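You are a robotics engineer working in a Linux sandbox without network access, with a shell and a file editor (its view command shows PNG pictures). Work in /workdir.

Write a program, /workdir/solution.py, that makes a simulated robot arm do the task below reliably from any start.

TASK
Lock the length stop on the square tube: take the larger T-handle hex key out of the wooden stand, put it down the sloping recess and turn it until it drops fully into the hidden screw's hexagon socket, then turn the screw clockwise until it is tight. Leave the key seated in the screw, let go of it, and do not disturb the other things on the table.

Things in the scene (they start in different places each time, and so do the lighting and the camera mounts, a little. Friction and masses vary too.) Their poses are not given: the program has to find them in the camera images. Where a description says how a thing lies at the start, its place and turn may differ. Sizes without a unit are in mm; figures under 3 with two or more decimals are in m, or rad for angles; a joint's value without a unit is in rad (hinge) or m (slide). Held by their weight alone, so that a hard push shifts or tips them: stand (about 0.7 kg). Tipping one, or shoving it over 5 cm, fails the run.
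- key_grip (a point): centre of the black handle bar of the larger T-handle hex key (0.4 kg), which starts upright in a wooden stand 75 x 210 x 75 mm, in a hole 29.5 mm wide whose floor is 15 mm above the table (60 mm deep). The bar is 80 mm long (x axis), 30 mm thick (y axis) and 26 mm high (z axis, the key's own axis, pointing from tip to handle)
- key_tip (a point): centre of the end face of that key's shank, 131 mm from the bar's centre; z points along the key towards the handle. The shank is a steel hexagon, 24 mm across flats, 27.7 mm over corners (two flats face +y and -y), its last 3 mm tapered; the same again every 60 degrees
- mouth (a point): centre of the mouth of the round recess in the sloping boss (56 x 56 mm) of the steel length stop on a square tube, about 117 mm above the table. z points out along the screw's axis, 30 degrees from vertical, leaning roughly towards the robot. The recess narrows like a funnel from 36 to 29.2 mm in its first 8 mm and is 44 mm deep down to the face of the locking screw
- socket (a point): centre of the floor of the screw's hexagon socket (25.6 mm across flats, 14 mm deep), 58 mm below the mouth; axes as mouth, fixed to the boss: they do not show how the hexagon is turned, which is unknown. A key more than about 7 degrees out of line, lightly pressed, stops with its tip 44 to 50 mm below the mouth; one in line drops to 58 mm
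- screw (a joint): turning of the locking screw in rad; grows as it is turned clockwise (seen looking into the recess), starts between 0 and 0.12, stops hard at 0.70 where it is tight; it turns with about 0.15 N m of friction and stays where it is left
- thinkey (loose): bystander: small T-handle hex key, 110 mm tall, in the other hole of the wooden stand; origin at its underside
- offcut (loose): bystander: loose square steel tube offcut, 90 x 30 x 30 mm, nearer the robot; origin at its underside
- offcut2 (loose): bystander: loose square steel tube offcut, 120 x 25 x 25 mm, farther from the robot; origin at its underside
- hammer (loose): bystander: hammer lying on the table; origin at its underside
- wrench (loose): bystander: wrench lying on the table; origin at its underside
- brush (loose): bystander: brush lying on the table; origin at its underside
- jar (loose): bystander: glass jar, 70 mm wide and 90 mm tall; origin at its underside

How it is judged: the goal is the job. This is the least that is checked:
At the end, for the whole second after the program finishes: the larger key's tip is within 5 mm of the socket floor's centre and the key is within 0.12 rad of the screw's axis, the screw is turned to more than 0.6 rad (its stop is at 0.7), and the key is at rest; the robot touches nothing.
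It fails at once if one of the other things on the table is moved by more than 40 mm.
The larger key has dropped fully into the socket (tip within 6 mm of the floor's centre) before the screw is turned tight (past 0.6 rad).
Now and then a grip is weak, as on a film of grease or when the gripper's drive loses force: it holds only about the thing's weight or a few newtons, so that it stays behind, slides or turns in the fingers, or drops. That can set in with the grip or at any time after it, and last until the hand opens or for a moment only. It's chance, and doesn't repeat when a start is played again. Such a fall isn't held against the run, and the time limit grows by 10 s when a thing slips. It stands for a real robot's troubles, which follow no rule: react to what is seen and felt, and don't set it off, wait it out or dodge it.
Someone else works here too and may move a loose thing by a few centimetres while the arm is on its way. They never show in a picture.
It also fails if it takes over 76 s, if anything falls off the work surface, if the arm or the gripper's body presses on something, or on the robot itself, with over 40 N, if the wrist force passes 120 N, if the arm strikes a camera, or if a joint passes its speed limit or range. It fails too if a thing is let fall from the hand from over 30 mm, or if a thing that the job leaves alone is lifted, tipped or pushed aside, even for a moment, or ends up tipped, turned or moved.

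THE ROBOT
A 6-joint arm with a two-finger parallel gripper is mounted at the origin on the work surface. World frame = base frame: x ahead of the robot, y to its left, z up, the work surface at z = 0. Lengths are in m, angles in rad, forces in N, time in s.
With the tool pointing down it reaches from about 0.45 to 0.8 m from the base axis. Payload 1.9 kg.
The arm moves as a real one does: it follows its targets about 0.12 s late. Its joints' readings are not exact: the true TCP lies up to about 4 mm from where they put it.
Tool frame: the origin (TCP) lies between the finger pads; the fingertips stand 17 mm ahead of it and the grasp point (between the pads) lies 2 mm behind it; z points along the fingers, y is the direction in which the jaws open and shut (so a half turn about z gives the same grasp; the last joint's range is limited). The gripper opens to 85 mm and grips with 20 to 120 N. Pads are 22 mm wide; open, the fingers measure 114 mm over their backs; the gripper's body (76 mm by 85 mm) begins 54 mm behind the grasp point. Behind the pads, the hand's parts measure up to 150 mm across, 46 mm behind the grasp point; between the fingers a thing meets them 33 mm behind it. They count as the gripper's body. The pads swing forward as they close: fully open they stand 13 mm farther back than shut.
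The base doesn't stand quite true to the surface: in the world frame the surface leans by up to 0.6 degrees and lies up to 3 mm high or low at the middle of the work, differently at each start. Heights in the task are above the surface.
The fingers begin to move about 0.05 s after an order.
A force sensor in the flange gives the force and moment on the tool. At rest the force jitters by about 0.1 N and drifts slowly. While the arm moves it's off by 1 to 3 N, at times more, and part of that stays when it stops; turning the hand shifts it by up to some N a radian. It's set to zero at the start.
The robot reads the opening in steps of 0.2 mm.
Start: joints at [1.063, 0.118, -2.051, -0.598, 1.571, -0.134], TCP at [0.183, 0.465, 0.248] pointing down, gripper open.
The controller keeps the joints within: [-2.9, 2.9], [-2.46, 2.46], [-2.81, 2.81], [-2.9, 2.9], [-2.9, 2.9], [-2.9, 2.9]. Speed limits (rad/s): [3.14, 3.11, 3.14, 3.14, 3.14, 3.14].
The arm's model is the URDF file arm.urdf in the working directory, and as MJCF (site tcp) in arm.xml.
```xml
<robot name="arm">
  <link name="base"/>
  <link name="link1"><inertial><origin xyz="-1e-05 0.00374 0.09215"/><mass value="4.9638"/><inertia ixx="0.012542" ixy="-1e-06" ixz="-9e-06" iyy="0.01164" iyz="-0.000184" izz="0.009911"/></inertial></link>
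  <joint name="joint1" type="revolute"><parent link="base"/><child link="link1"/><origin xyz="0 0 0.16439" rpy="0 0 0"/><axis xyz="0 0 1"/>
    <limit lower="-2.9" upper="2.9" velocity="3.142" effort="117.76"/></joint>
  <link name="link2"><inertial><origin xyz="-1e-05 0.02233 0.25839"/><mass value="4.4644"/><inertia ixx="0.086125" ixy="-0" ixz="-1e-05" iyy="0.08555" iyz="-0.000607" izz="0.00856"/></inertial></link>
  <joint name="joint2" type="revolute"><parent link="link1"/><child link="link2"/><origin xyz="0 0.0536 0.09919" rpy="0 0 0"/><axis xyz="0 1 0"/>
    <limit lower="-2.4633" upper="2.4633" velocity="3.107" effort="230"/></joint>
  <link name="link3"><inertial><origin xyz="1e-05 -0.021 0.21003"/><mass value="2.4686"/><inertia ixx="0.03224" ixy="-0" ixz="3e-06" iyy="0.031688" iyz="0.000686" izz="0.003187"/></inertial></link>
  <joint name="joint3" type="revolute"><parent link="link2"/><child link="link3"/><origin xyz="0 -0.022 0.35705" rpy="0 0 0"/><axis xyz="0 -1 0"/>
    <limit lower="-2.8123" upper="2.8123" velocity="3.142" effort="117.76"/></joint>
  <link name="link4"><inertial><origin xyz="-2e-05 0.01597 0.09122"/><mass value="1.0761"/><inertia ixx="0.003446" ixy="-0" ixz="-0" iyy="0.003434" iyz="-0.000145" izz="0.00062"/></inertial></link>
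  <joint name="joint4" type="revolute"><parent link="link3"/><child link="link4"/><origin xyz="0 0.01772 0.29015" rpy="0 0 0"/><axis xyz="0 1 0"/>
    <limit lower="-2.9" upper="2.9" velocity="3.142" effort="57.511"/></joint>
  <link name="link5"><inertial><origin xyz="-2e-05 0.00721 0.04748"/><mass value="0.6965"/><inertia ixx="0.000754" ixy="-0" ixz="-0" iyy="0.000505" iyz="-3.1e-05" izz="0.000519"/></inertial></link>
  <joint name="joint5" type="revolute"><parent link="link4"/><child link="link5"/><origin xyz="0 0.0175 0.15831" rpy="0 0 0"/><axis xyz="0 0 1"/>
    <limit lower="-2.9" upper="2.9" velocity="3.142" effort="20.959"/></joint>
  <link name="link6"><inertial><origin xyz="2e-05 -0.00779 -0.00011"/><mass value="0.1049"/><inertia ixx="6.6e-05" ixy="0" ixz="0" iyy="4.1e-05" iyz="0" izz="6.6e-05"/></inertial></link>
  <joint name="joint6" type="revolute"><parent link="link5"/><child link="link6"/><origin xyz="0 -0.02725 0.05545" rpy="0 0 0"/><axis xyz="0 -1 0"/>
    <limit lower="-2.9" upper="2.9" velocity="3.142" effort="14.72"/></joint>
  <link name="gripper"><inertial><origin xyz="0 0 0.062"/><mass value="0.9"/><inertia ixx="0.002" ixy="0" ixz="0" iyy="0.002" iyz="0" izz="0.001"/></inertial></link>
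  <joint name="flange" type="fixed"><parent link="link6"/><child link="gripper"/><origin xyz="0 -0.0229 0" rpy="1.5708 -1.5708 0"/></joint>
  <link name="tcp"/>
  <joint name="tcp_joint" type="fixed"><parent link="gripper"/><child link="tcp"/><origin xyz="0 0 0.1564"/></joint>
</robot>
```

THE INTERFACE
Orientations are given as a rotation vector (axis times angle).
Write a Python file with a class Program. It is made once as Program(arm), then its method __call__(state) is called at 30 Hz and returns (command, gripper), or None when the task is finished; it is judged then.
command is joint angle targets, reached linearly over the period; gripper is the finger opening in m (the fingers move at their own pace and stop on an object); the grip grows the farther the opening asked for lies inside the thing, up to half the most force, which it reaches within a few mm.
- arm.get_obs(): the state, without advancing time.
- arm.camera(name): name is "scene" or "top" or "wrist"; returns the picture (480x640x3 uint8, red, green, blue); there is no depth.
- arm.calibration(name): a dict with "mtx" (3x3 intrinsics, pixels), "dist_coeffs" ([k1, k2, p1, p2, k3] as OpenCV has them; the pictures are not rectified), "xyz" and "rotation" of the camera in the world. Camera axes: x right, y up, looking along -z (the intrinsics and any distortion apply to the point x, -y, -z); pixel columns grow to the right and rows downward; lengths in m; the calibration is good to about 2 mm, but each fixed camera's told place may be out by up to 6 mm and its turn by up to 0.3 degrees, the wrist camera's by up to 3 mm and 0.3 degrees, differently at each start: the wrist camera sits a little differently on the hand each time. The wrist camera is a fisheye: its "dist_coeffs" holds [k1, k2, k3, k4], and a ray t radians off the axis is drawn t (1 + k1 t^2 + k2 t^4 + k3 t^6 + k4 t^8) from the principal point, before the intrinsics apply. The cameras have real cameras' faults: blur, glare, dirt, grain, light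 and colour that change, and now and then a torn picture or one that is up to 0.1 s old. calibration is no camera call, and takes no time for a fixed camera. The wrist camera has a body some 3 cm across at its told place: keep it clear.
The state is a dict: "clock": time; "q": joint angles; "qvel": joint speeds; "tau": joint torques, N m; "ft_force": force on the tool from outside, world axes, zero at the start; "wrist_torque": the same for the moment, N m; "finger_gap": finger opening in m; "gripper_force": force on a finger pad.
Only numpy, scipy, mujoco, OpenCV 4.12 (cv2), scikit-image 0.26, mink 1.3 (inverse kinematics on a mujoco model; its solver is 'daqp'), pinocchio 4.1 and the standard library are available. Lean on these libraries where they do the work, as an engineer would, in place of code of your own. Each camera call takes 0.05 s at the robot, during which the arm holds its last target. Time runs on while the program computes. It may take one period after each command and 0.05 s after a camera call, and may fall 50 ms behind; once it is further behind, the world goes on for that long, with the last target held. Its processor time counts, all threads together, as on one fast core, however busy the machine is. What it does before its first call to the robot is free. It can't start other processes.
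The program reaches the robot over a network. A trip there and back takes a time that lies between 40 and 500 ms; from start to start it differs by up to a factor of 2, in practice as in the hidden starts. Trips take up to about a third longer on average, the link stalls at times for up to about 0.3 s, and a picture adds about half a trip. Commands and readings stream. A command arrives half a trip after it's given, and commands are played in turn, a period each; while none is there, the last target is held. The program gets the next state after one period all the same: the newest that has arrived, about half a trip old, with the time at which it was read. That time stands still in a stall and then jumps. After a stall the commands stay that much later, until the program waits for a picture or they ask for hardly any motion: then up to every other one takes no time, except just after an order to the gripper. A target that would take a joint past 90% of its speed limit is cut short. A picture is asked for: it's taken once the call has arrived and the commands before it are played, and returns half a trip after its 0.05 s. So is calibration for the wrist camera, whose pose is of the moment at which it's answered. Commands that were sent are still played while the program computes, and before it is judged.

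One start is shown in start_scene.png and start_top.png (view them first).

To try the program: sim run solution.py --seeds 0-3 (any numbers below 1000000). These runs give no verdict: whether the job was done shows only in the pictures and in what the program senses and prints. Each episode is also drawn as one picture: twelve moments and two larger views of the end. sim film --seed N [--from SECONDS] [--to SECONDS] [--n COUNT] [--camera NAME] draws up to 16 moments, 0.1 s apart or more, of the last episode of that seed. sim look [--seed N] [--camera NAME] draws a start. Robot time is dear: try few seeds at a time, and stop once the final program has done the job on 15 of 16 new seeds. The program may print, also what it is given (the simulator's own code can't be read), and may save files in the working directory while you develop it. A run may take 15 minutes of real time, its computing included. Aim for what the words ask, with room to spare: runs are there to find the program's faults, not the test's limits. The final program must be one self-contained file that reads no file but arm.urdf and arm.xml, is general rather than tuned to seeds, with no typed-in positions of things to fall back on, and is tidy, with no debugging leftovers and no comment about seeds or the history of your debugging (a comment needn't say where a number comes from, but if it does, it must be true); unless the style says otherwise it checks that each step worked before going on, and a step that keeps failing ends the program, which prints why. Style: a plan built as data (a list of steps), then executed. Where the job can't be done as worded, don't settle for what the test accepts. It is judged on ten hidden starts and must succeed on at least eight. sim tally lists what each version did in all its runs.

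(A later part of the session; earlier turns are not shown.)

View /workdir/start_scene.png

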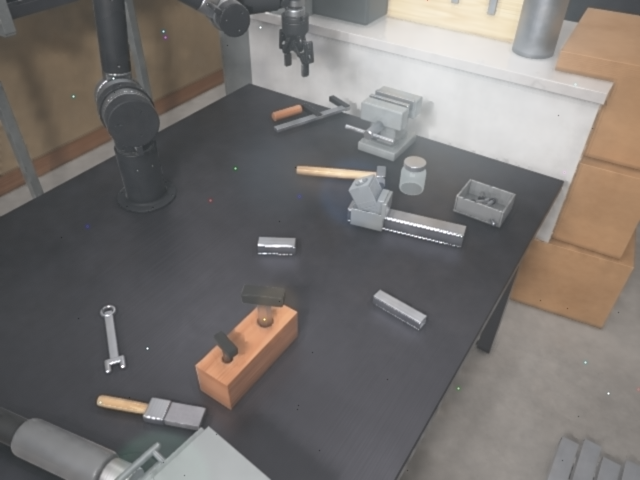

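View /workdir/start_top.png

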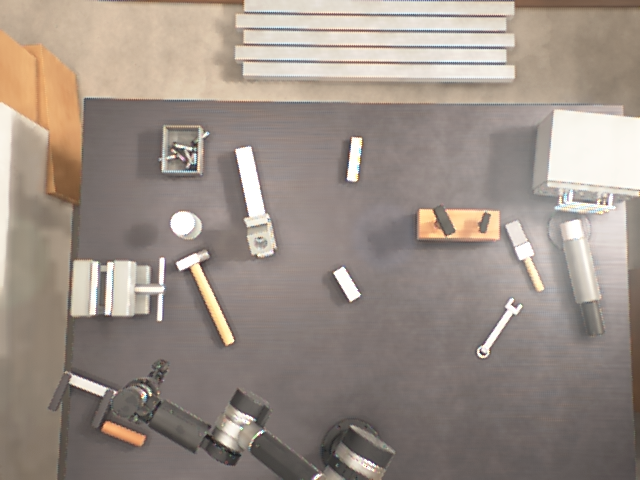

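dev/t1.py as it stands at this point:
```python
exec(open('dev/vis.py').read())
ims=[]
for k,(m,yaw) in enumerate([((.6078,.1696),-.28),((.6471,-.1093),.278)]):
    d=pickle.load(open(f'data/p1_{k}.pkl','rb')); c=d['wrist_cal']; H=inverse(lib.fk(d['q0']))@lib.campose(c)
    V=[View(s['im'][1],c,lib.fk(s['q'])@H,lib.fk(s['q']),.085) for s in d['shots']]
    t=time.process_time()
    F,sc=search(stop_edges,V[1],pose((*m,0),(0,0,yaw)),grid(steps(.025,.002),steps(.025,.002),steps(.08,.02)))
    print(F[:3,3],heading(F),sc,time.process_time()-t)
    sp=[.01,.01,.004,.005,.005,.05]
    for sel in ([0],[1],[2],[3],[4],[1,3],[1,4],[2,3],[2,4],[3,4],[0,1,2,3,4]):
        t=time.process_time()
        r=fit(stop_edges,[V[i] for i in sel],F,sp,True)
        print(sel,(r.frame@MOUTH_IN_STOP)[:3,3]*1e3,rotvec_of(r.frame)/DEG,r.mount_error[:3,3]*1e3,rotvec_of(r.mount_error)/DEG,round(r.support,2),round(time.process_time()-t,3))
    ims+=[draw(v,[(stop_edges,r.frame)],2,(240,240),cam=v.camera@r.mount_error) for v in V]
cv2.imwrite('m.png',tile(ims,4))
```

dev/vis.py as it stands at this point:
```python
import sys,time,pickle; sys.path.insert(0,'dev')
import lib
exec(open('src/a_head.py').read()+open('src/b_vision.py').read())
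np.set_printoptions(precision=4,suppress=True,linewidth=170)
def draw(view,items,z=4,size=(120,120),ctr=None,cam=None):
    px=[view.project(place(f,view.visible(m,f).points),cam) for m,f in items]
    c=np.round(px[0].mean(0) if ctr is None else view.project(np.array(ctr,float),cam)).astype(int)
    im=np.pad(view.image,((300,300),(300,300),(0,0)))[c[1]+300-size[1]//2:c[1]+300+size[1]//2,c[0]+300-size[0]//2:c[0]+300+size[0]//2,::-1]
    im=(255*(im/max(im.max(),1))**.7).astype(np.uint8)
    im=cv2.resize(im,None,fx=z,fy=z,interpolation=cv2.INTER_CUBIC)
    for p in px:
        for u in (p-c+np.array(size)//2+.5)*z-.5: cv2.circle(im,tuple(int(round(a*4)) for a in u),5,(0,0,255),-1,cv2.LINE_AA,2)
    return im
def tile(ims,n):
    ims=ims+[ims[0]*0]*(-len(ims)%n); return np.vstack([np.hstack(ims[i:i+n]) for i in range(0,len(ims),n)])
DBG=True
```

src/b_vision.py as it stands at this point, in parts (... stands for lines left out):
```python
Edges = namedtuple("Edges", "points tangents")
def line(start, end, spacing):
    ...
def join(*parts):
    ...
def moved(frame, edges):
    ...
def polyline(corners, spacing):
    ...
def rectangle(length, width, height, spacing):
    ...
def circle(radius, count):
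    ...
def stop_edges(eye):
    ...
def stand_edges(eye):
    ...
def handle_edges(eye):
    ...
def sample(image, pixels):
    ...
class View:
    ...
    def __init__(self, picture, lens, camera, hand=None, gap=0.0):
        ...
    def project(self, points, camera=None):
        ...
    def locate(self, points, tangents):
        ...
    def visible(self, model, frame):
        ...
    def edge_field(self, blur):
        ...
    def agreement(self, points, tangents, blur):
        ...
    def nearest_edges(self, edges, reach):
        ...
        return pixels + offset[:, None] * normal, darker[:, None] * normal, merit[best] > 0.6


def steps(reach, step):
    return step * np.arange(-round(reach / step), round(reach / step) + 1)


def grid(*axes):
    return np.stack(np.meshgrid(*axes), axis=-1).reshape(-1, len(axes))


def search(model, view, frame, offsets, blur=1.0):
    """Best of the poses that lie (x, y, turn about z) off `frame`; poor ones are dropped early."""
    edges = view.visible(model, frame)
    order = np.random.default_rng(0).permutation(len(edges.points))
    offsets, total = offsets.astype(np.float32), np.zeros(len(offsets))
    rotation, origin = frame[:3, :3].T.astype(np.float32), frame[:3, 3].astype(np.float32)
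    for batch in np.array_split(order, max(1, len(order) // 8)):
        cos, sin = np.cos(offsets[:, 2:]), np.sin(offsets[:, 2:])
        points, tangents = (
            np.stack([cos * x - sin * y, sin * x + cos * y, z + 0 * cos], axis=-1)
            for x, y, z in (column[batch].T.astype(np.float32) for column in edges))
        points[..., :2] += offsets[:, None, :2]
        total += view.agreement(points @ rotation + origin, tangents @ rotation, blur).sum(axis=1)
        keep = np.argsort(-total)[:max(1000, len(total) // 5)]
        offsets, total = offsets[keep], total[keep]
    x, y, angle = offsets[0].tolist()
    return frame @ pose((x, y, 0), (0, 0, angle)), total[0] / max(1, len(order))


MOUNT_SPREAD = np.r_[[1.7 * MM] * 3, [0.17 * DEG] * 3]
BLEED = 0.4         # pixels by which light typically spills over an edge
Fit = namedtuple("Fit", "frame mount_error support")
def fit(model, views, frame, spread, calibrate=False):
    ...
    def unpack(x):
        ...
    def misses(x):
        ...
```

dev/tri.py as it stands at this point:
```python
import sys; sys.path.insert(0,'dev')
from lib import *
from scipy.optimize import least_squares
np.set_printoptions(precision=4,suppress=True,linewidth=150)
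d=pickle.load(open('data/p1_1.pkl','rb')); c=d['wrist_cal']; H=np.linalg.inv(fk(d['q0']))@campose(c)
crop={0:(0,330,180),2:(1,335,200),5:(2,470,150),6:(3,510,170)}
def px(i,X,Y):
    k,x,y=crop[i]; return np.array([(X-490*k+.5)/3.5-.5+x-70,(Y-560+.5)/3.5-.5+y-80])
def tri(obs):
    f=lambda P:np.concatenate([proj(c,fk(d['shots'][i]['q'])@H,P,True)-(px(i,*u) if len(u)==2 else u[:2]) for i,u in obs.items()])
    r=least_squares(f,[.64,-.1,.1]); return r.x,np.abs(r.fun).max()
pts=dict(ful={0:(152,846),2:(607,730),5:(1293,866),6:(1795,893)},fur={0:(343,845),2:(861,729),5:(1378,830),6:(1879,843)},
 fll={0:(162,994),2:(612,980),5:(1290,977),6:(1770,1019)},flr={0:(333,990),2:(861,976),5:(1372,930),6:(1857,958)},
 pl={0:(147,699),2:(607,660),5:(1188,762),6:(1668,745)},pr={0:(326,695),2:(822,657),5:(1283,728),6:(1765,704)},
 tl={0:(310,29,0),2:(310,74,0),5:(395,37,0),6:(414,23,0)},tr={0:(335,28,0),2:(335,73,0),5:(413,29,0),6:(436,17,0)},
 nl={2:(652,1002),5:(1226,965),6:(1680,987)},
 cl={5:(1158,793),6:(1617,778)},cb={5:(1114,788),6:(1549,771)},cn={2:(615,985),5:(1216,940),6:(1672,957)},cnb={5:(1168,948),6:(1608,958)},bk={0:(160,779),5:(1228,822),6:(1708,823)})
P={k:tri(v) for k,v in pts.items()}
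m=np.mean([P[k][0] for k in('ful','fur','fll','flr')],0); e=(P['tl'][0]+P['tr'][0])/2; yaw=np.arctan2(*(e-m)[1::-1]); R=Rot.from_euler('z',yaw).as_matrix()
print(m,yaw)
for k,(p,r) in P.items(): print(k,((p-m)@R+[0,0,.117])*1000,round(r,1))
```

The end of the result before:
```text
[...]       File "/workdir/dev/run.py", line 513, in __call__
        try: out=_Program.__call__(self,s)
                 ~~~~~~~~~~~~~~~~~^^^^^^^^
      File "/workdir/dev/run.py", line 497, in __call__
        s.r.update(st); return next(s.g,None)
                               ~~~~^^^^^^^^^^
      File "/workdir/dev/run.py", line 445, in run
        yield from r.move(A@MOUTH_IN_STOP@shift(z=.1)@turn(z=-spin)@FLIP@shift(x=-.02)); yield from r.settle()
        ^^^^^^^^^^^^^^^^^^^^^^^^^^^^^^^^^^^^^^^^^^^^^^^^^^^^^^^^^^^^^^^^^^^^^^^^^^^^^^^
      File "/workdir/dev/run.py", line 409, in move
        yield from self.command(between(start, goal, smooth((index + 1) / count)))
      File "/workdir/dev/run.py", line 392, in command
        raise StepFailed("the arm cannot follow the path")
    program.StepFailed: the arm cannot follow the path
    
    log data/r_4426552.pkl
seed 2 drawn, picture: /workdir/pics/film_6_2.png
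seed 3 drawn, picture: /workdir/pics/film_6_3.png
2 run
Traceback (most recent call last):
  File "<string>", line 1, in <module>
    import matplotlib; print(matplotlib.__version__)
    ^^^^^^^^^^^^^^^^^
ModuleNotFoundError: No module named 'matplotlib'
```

```bash
cd /workdir; cat > dev/plot.py <<'E'
exec(open('dev/vis.py').read())
def plot(t,panels,tags,path,W=1800,H=190):
    out=[]; cols=[(0,0,220),(0,150,0),(220,0,0),(0,0,0),(0,150,200),(200,0,200)]
    X=((t-t[0])/(t[-1]-t[0])*(W-80)+70)
    for name,Y in panels:
        Y=np.array(Y,float).reshape(len(t),-1); im=np.full((H,W,3),255,np.uint8); lo,hi=np.nanmin(Y),np.nanmax(Y); hi+=1e-6
        f=lambda y:H-12-(y-lo)/(hi-lo)*(H-28)
        st=10**np.floor(np.log10((hi-lo)/3)); st*=[k for k in (1,2,5,10) if (hi-lo)/(st*k)<8][0]
        for y in np.arange(np.ceil(lo/st)*st,hi,st):
            cv2.line(im,(70,int(f(y))),(W,int(f(y))),(220,220,220)); cv2.putText(im,'%.4g'%(y if abs(y)>1e-9 else 0),(2,int(f(y))+4),0,.42,(0,0,0))
        for s in range(int(t[0])+1,int(t[-1])+1):
            x=int(np.interp(s,t,X)); cv2.line(im,(x,0),(x,H),(235,235,235)); cv2.putText(im,str(s),(x,H-2),0,.35,(90,90,90))
        for i in range(1,len(t)):
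            if tags[i]!=tags[i-1]:
                cv2.line(im,(int(X[i]),0),(int(X[i]),H),(150,150,150))
                if not out: cv2.putText(im,tags[i][:14],(int(X[i]),26),0,.45,(0,0,0))
        for j in range(Y.shape[1]): cv2.polylines(im,[np.c_[X,f(Y[:,j])].astype(np.int32)],False,cols[j],1,cv2.LINE_AA)
        cv2.putText(im,name,(75,12),0,.5,(0,0,0)); out.append(im)
    cv2.imwrite(path,np.vstack(out))
if __name__=='__main__':
    L=pickle.load(open(sys.argv[1],'rb')); t=np.array(L['t']); tags=np.array(L['tag'])
    lo,hi=(float(a) for a in sys.argv[2:4]) if len(sys.argv)>2 else (0,999)
    m=(t>=lo)&(t<=hi); J=L['job']; Mo=J['mouth']; held=J['held']
    T=np.array([inverse(Mo)@lib.fk(q)@held for q in np.array(L['q'])[m]]); Tc=np.array([inverse(Mo)@lib.fk(q)@held for q in np.array(L['qc'])[m]])
    w=np.array(L['w'])[m]; F=w[:,:3]@Mo[:3,:3]; Mm=w[:,3:]@Mo[:3,:3]
    c=lambda a,l,h:np.clip(a,l,h)
    plot(t[m],[('depth meas,cmd',c(-np.c_[T[:,2,3],Tc[:,2,3]]*1e3,-15,70)),('lateral x,y meas; x,y cmd',c(np.c_[T[:,:2,3],Tc[:,:2,3]]*1e3,-6,6)),('tilt meas, cmd',c(np.c_[T[:,:2,2],Tc[:,:2,2]]/DEG,-4,4)),
      ('angle',np.c_[np.unwrap(np.arctan2(T[:,1,0],T[:,0,0])),np.unwrap(np.arctan2(Tc[:,1,0],Tc[:,0,0]))]/DEG),('F mouth xyz',F),('M mouth xyz',Mm),('gap',c(np.array(L['gap'])[m]*1e3,26,34)),('gripF',np.array(L['gf'])[m])],tags[m],'m.png')
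    ims=[]
    for v in L['views']:
        if lo<=v['t']<=hi:
            im=v['args'][0][...,::-1].copy(); im=cv2.resize(im[100:400,120:520],(480,360)) if v['name']=='wrist' else cv2.resize(im,(480,360)); cv2.putText(im,'%s %.1f'%(v['tag'],v['t']),(5,20),0,.6,(0,255,255),2); ims.append(im)
    if ims: cv2.imwrite('m2.png',tile(ims,4))
E
python dev/plot.py data/r_4465716.pkl 12 50
```

View /workdir/m.png

View /workdir/m2.png

View /workdir/pics/film_6_2.png

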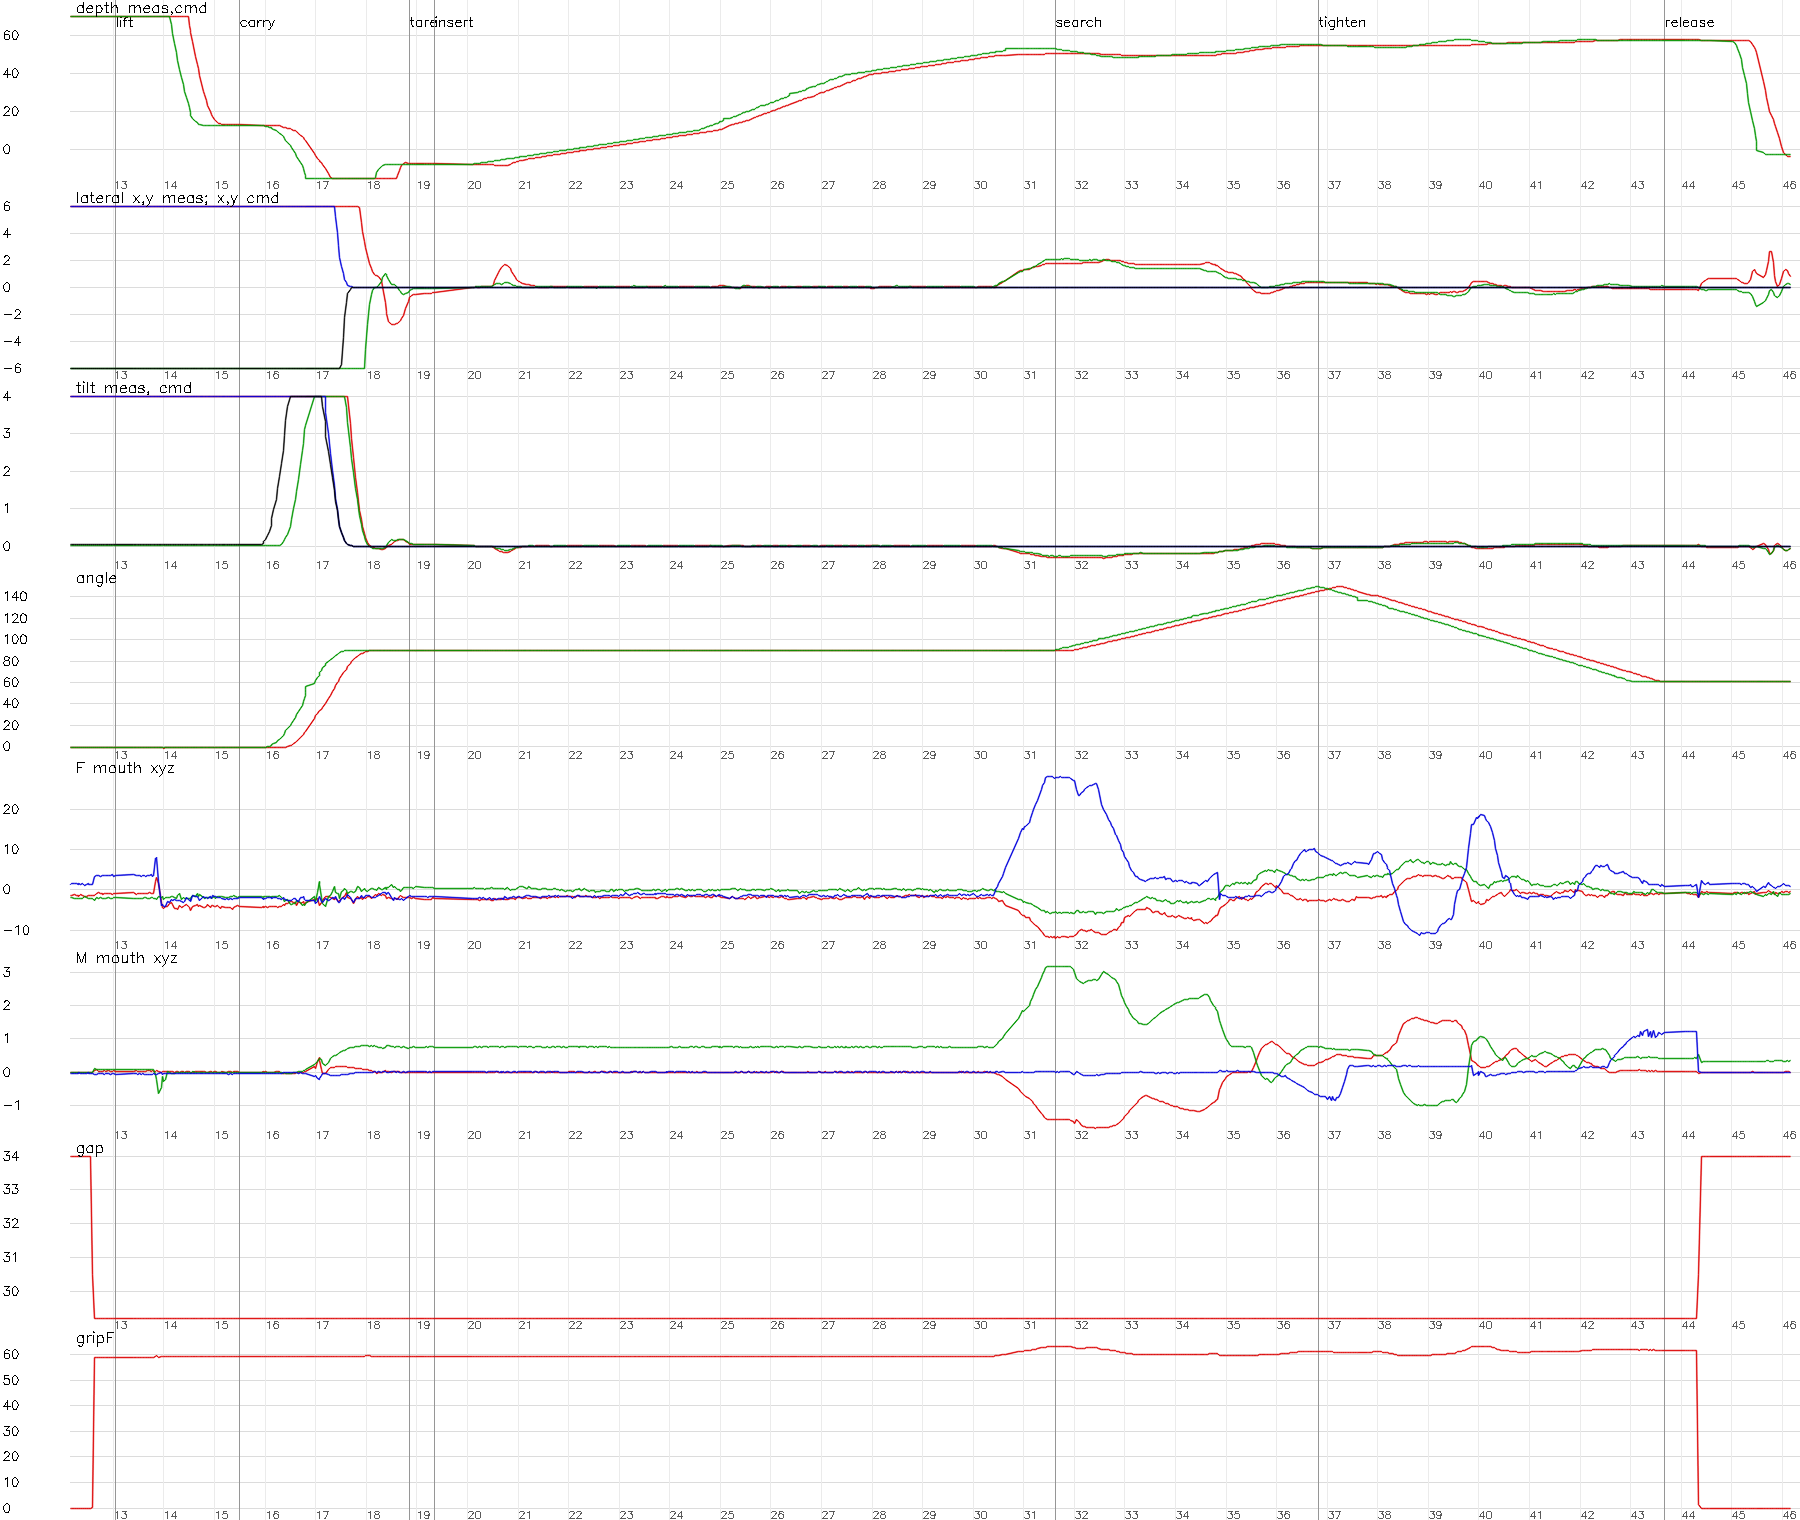

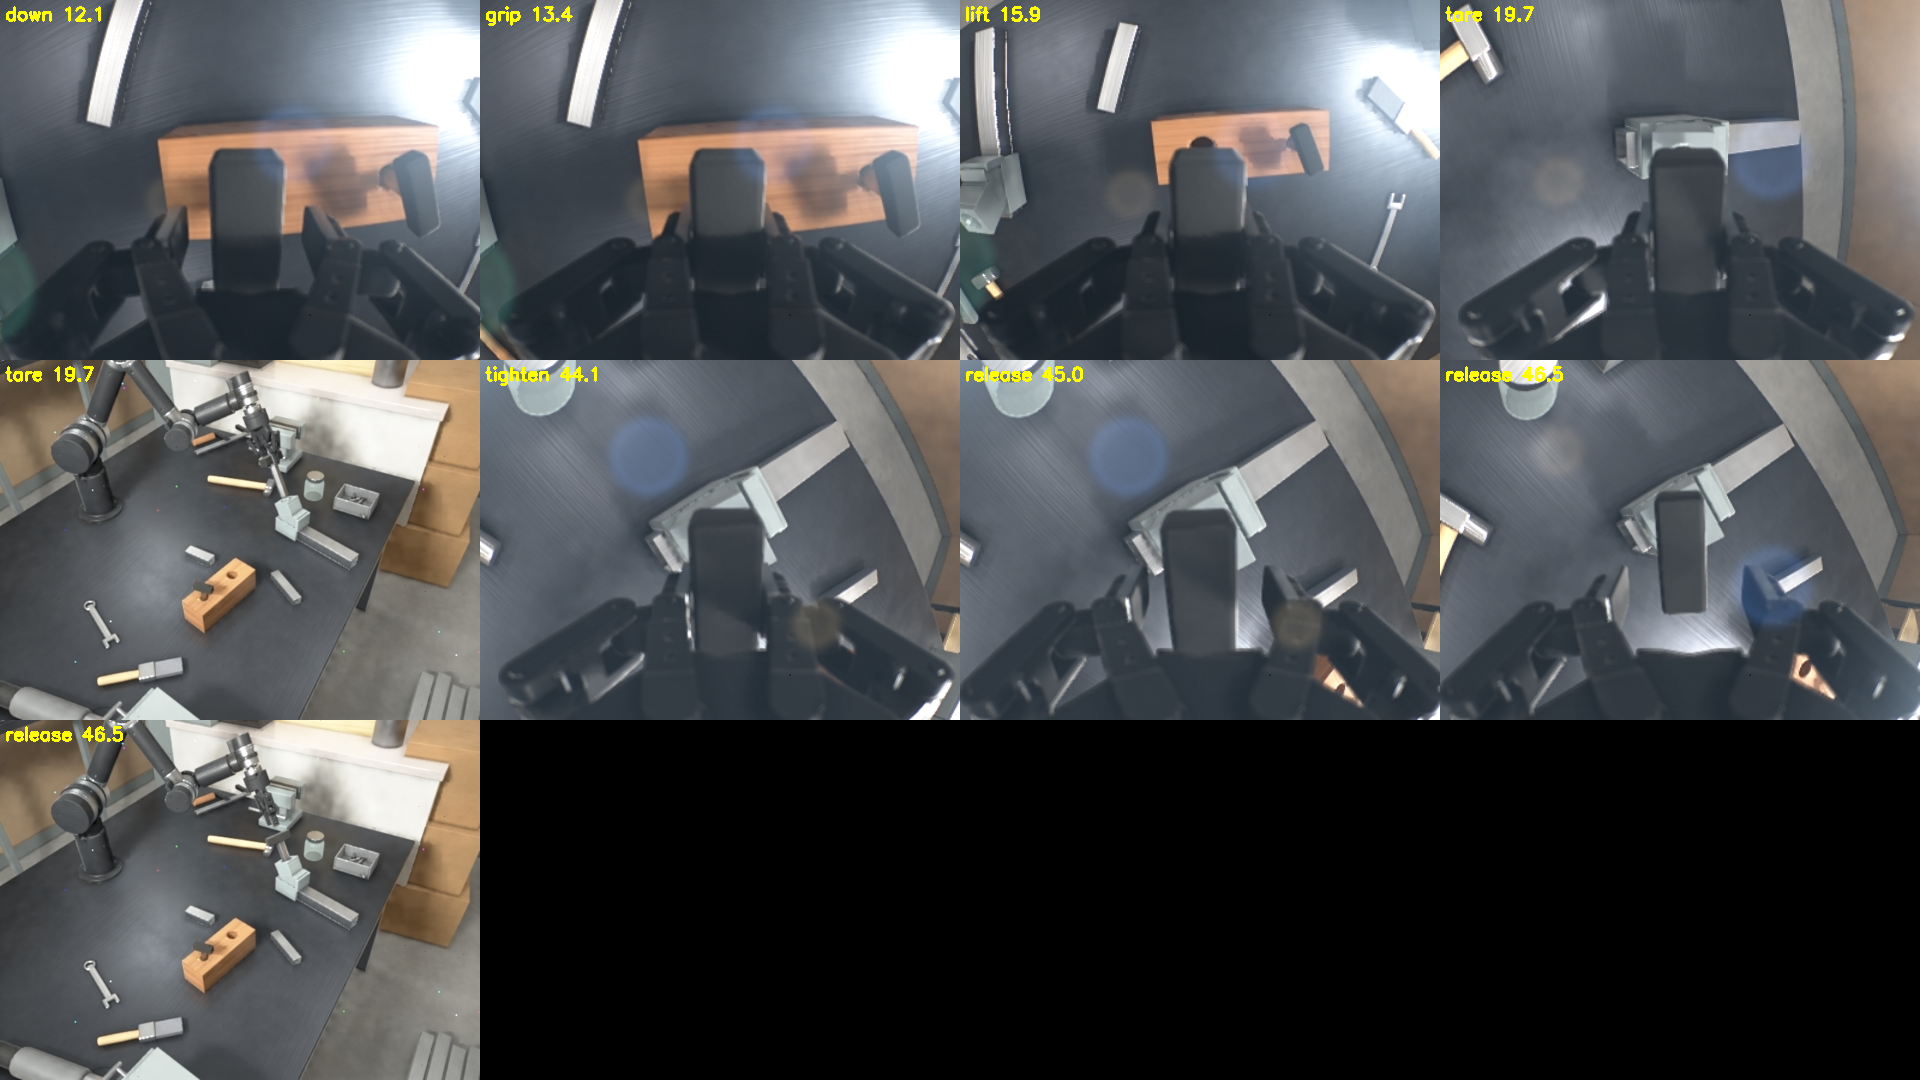

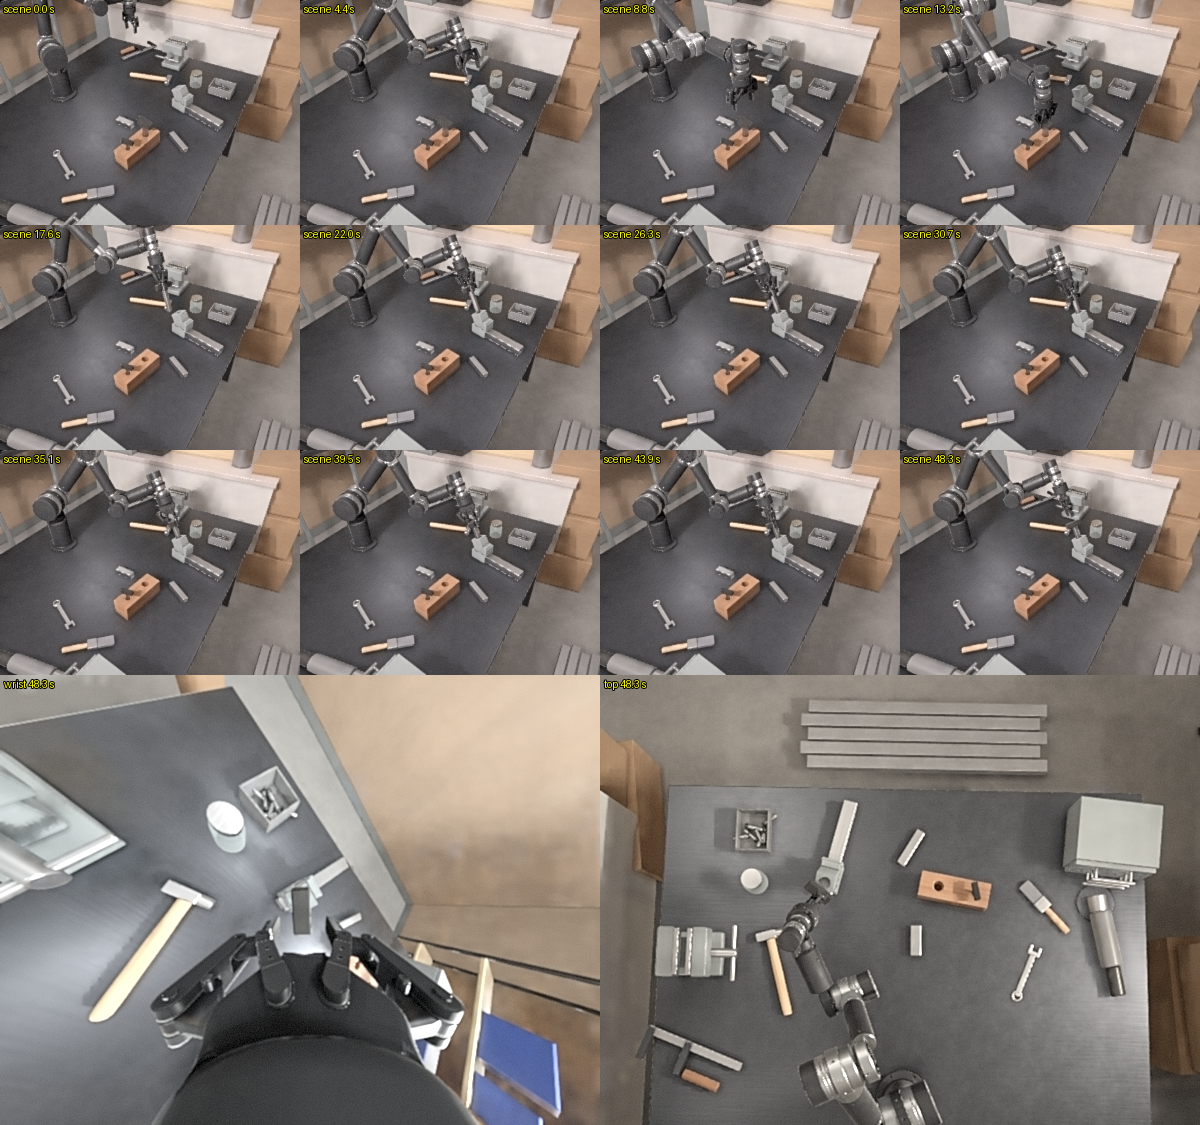

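```bash
cd /workdir; cat > dev/t4.py <<'E'
__name__='x'; exec(open('dev/plot.py').read())
import mujoco
L=pickle.load(open('data/r_4465716.pkl','rb')); t=np.array(L['t']); q=np.array(L['q']); qc=np.array(L['qc']); w=np.array(L['w']); tags=np.array(L['tag'])
for lag in range(8,18):
    m=np.where((t>25)&(t<29))[0]; print(lag,np.abs(q[m]-qc[m-lag]).mean()*1e3,end='; ')
m=np.where((t>18.5)&(t<45))[0]; e=q[m]-qc[m-13]
w0=w[(t>22)&(t<24)].mean(0); D=mujoco.MjData(lib.M); ext=[]
for i in m:
    D.qpos[:]=q[i]; mujoco.mj_forward(lib.M,D); jp=np.zeros((3,6)); jr=jp.copy(); mujoco.mj_jacBody(lib.M,D,jp,jr,lib.M.body('gripper').id)
    ext.append(jp.T@(w[i]-w0)[:3]+jr.T@(w[i]-w0)[3:])
ext=np.array(ext)
plot(t[m],[('j%d err mrad, ext torque, cmd change/10mrad'%(j+1),np.c_[np.clip(e[:,j]*1e3,-10,10),ext[:,j],np.clip((qc[m,j]-qc[m[450],j])*100,-5,5)]) for j in range(5)],tags[m],'m.png')
exec(open('src/c_robot.py').read())
q0=np.array([0,.5,-2.1,-1.5,1.57,1.5])
for r in (.47,.5,.53,.6,.72):
    print('\n',r,[ (lib.ik(shift(r)@MOUTH_IN_STOP@shift(z=.126+s)@turn(z=np.pi/2)@FLIP,q0)[1:4].round(2)) for s in (-.058,0,.02,.035,.055)])
E
python dev/t4.py
```

View /workdir/m.png

```text
8 2.0856600150318507; 9 1.7526194634818133; 10 1.4177909628470402; 11 1.0810834509380205; 12 0.7468661264628569; 13 0.4497463625407017; 14 0.2218910607926593; 15 0.3477779964258255; 16 0.6596480087782786; 17 0.9875343545717131; 
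 0.47 [array([ 0.78, -2.76, -2.48]), array([ 0.38, -2.81, -2.12]), array([ 0.2 , -2.81, -1.93]), array([ 0.07, -2.81, -1.8 ]), array([-0.1 , -2.81, -1.64])]

 0.5 [array([ 0.72, -2.65, -2.31]), array([ 0.42, -2.74, -2.1 ]), array([ 0.29, -2.75, -1.98]), array([ 0.18, -2.76, -1.88]), array([ 0.04, -2.76, -1.74])]

 0.53 [array([ 0.69, -2.54, -2.18]), array([ 0.43, -2.63, -2.  ]), array([ 0.32, -2.65, -1.91]), array([ 0.23, -2.66, -1.84]), array([ 0.11, -2.66, -1.72])]

 0.6 [array([ 0.7 , -2.3 , -1.95]), array([ 0.49, -2.39, -1.82]), array([ 0.41, -2.41, -1.77]), array([ 0.34, -2.43, -1.72]), array([ 0.26, -2.44, -1.65])]

 0.72 [array([ 0.82, -1.85, -1.62]), array([ 0.65, -1.96, -1.55]), array([ 0.59, -1.99, -1.52]), array([ 0.54, -2.01, -1.5 ]), array([ 0.48, -2.03, -1.46])]
```

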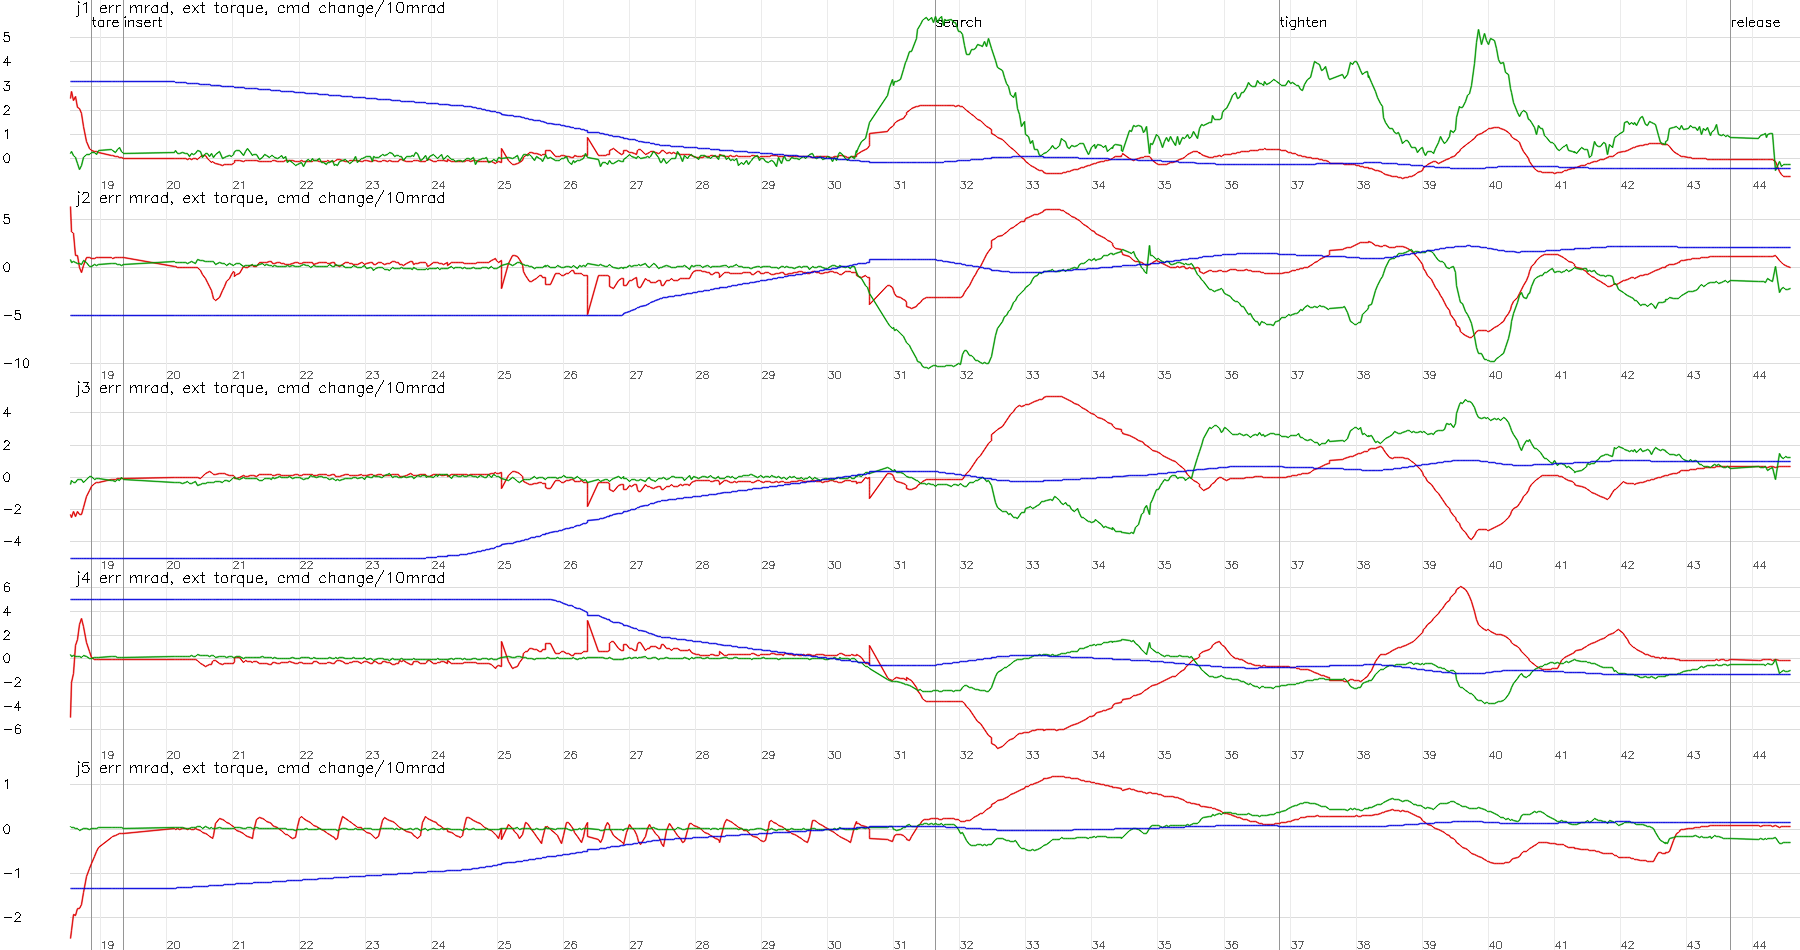

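```bash
cd /workdir; python - <<'E'
s=open('src/b_vision.py').read()
s=s.replace('''def grid(*axes):
    return np.stack(np.meshgrid(*axes), axis=-1).reshape(-1, len(axes))
''','''def grid(x=0.0, y=0.0, z=0.0, angle=0.0):
    return np.stack(np.meshgrid(x, y, z, angle), axis=-1).reshape(-1, 4)
''')
s=s.replace("lie (x, y, turn about z) off","lie (x, y, z, turn about z) off")
s=s.replace("np.cos(offsets[:, 2:]), np.sin(offsets[:, 2:])","np.cos(offsets[:, 3:]), np.sin(offsets[:, 3:])")
s=s.replace("points[..., :2] += offsets[:, None, :2]","points += offsets[:, None, :3]")
s=s.replace("""    x, y, angle = offsets[0].tolist()
    return frame @ pose((x, y, 0), (0, 0, angle)), total""","""    *position, angle = offsets[0].tolist()
    return frame @ pose(position, (0, 0, angle)), total""")
open('src/b_vision.py','w').write(s)
E
cat > dev/t5.py <<'E'
exec(open('dev/vis.py').read())
d=pickle.load(open(f'data/p1_1.pkl','rb')); c=d['wrist_cal']; H=inverse(lib.fk(d['q0']))@lib.campose(c)
err=pose(np.array([2.6,-.8,-.8])*MM,np.array([.06,.07,.12])*DEG)
V=[View(s['im'][1],c,lib.fk(s['q'])@H@err,lib.fk(s['q']),.085) for s in d['shots']]
L=pickle.load(open('data/r_4465716.pkl','rb')); W=[View(*v['args']) for v in L['views'] if v['name']=='wrist']; K=L['job']['key']; Mo=L['job']['mouth']
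for HANDLE_ROUNDING in (.002,.003,.004,.005,.006):
    print('r',HANDLE_ROUNDING)
    for sel in ([5],[6],[7],[0,1,2,5,6,7]):
        r=fit(handle_edges,[V[i] for i in sel],pose((.634,.152,.143),(0,0,-14.7*DEG)),[.01,.01,.01,.01,.01,.1]); print('  ',sel,r.frame[:3,3]*1e3,round(r.support,2))
    for i in (2,3,4):
        r=fit(handle_edges,[W[i]],K,[.01,.01,.01,.01,.01,.1]); print('   s2',i,(inverse(K)@r.frame)[:3,3]*1e3,round(r.support,2))
HANDLE_ROUNDING=.004
held=L['job']['held']@shift(z=KEY_LENGTH); print(held[:3,3]); ims=[]
for v in W[4:]:
    G,sc=search(handle_edges,v,v.hand@held,grid(steps(.006,.001),0,np.arange(-.07,.014,.0015)))
    r=fit(handle_edges,[v],G,[.003,.002,.01,.01,.04,.02]); X=inverse(v.hand@held)@r.frame
    print((inverse(v.hand@held)@G)[:3,3]*1e3,round(sc,2),X[:3,3]*1e3,rotvec_of(X)/DEG,round(r.support,2),(inverse(Mo)@r.frame)[:3,3]*1e3)
    ims.append(draw(v,[(handle_edges,r.frame)],3,(160,160)))
cv2.imwrite('m.png',tile(ims,4))
E
python dev/t5.py
```

View /workdir/m.png

```text
r 0.002
   [5] [634.0449 151.5678 140.8114] 1.0
   [6] [632.9716 151.8854 139.7885] 0.98
   [7] [635.2365 152.9262 138.786 ] 0.91
   [0, 1, 2, 5, 6, 7] [633.9367 151.9298 142.2775] 0.87
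   s2 2 [-0.5067 -0.2039 -1.956 ] 0.99
   s2 3 [-0.4673 -0.022  -1.2708] 0.93
   s2 4 [-0.7571  0.176  -2.962 ] 0.71
r 0.003
   [5] [633.6504 151.6773 139.4054] 0.91
   [6] [633.4742 151.8111 141.4406] 0.99
   [7] [635.3133 152.6628 139.8543] 0.95
   [0, 1, 2, 5, 6, 7] [633.8336 151.8841 142.3269] 0.9
   s2 2 [-0.1499 -0.1822 -0.328 ] 0.99
   s2 3 [-0.0098 -0.0186  0.03  ] 0.94
   s2 4 [-0.2265  0.1566 -1.7339] 0.84
r 0.004
   [5] [633.7748 151.6573 140.8235] 0.92
   [6] [633.9985 151.7401 143.1146] 1.0
   [7] [635.2179 152.3591 141.0813] 0.95
   [0, 1, 2, 5, 6, 7] [633.6785 151.8471 142.3591] 0.89
   s2 2 [ 0.3034 -0.1613  1.2144] 0.97
   s2 3 [ 0.5183 -0.0142  1.4947] 0.99
   s2 4 [ 0.3237  0.1652 -0.3938] 0.87
r 0.005
   [5] [633.9565 151.6388 142.5733] 0.93
   [6] [634.4286 151.6543 144.5544] 1.0
   [7] [635.1684 151.8921 142.7869] 0.89
   [0, 1, 2, 5, 6, 7] [633.5769 151.7427 142.3561] 0.84
   s2 2 [ 0.6829 -0.1443  2.9103] 0.99
   s2 3 [1.0692 0.0045 2.8112] 1.0
   s2 4 [0.9239 0.1338 1.1546] 0.86
r 0.006
   [5] [634.1124 151.6256 144.1379] 0.93
   [6] [634.9498 151.5762 146.1622] 1.0
   [7] [635.2151 151.0167 145.9955] 0.88
   [0, 1, 2, 5, 6, 7] [633.5611 151.6357 142.3258] 0.83
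   s2 2 [ 1.0822 -0.1306  4.4536] 0.99
   s2 3 [1.4998 0.0015 4.1672] 1.0
   s2 4 [1.552  0.0934 2.5906] 0.84
[-0.0002 -0.0001 -0.0047]
[ 0.   0.  -2.5] 0.91 [ 0.4744  0.1628 -0.2756] [-0.0225  1.0999  0.0721] 0.87 [  85.0665 -324.909   -20.6299]
[ 0.   0.  -8.5] 0.67 [ 0.4722  0.0407 -1.3963] [-0.0096 -0.0402 -0.0037] 0.75 [  84.7493 -325.0196  -21.5165]
[ -2.   -0.  -11.5] 0.6 [ 0.0802 -0.1377 -3.2119] [ 0.1136 -0.3643  0.6573] 0.78 [ 153.2394 -325.1727   98.185 ]
[-1.   0.  -8.5] 0.76 [ 0.744  -0.1226 -1.6217] [-0.2218 -0.5613  0.1727] 0.73 [ -0.1968   0.7239 136.8693]
[-1.  0. -7.] 0.76 [1.198  0.6635 2.2271] [-0.0787  0.7826 -0.6975] 0.9 [-0.1268  1.4518 75.6994]
[ -4.   0. -13.] 0.64 [ -2.2835   0.7517 -11.418 ] [0.0117 0.3934 1.4796] 0.77 [-1.1952 -1.853  62.5263]
[ -1.   0. -61.] 0.8 [  0.0148   1.5896 -59.2715] [-0.0364 -1.0831  2.3347] 0.93 [-1.0273  0.664  74.9848]
```

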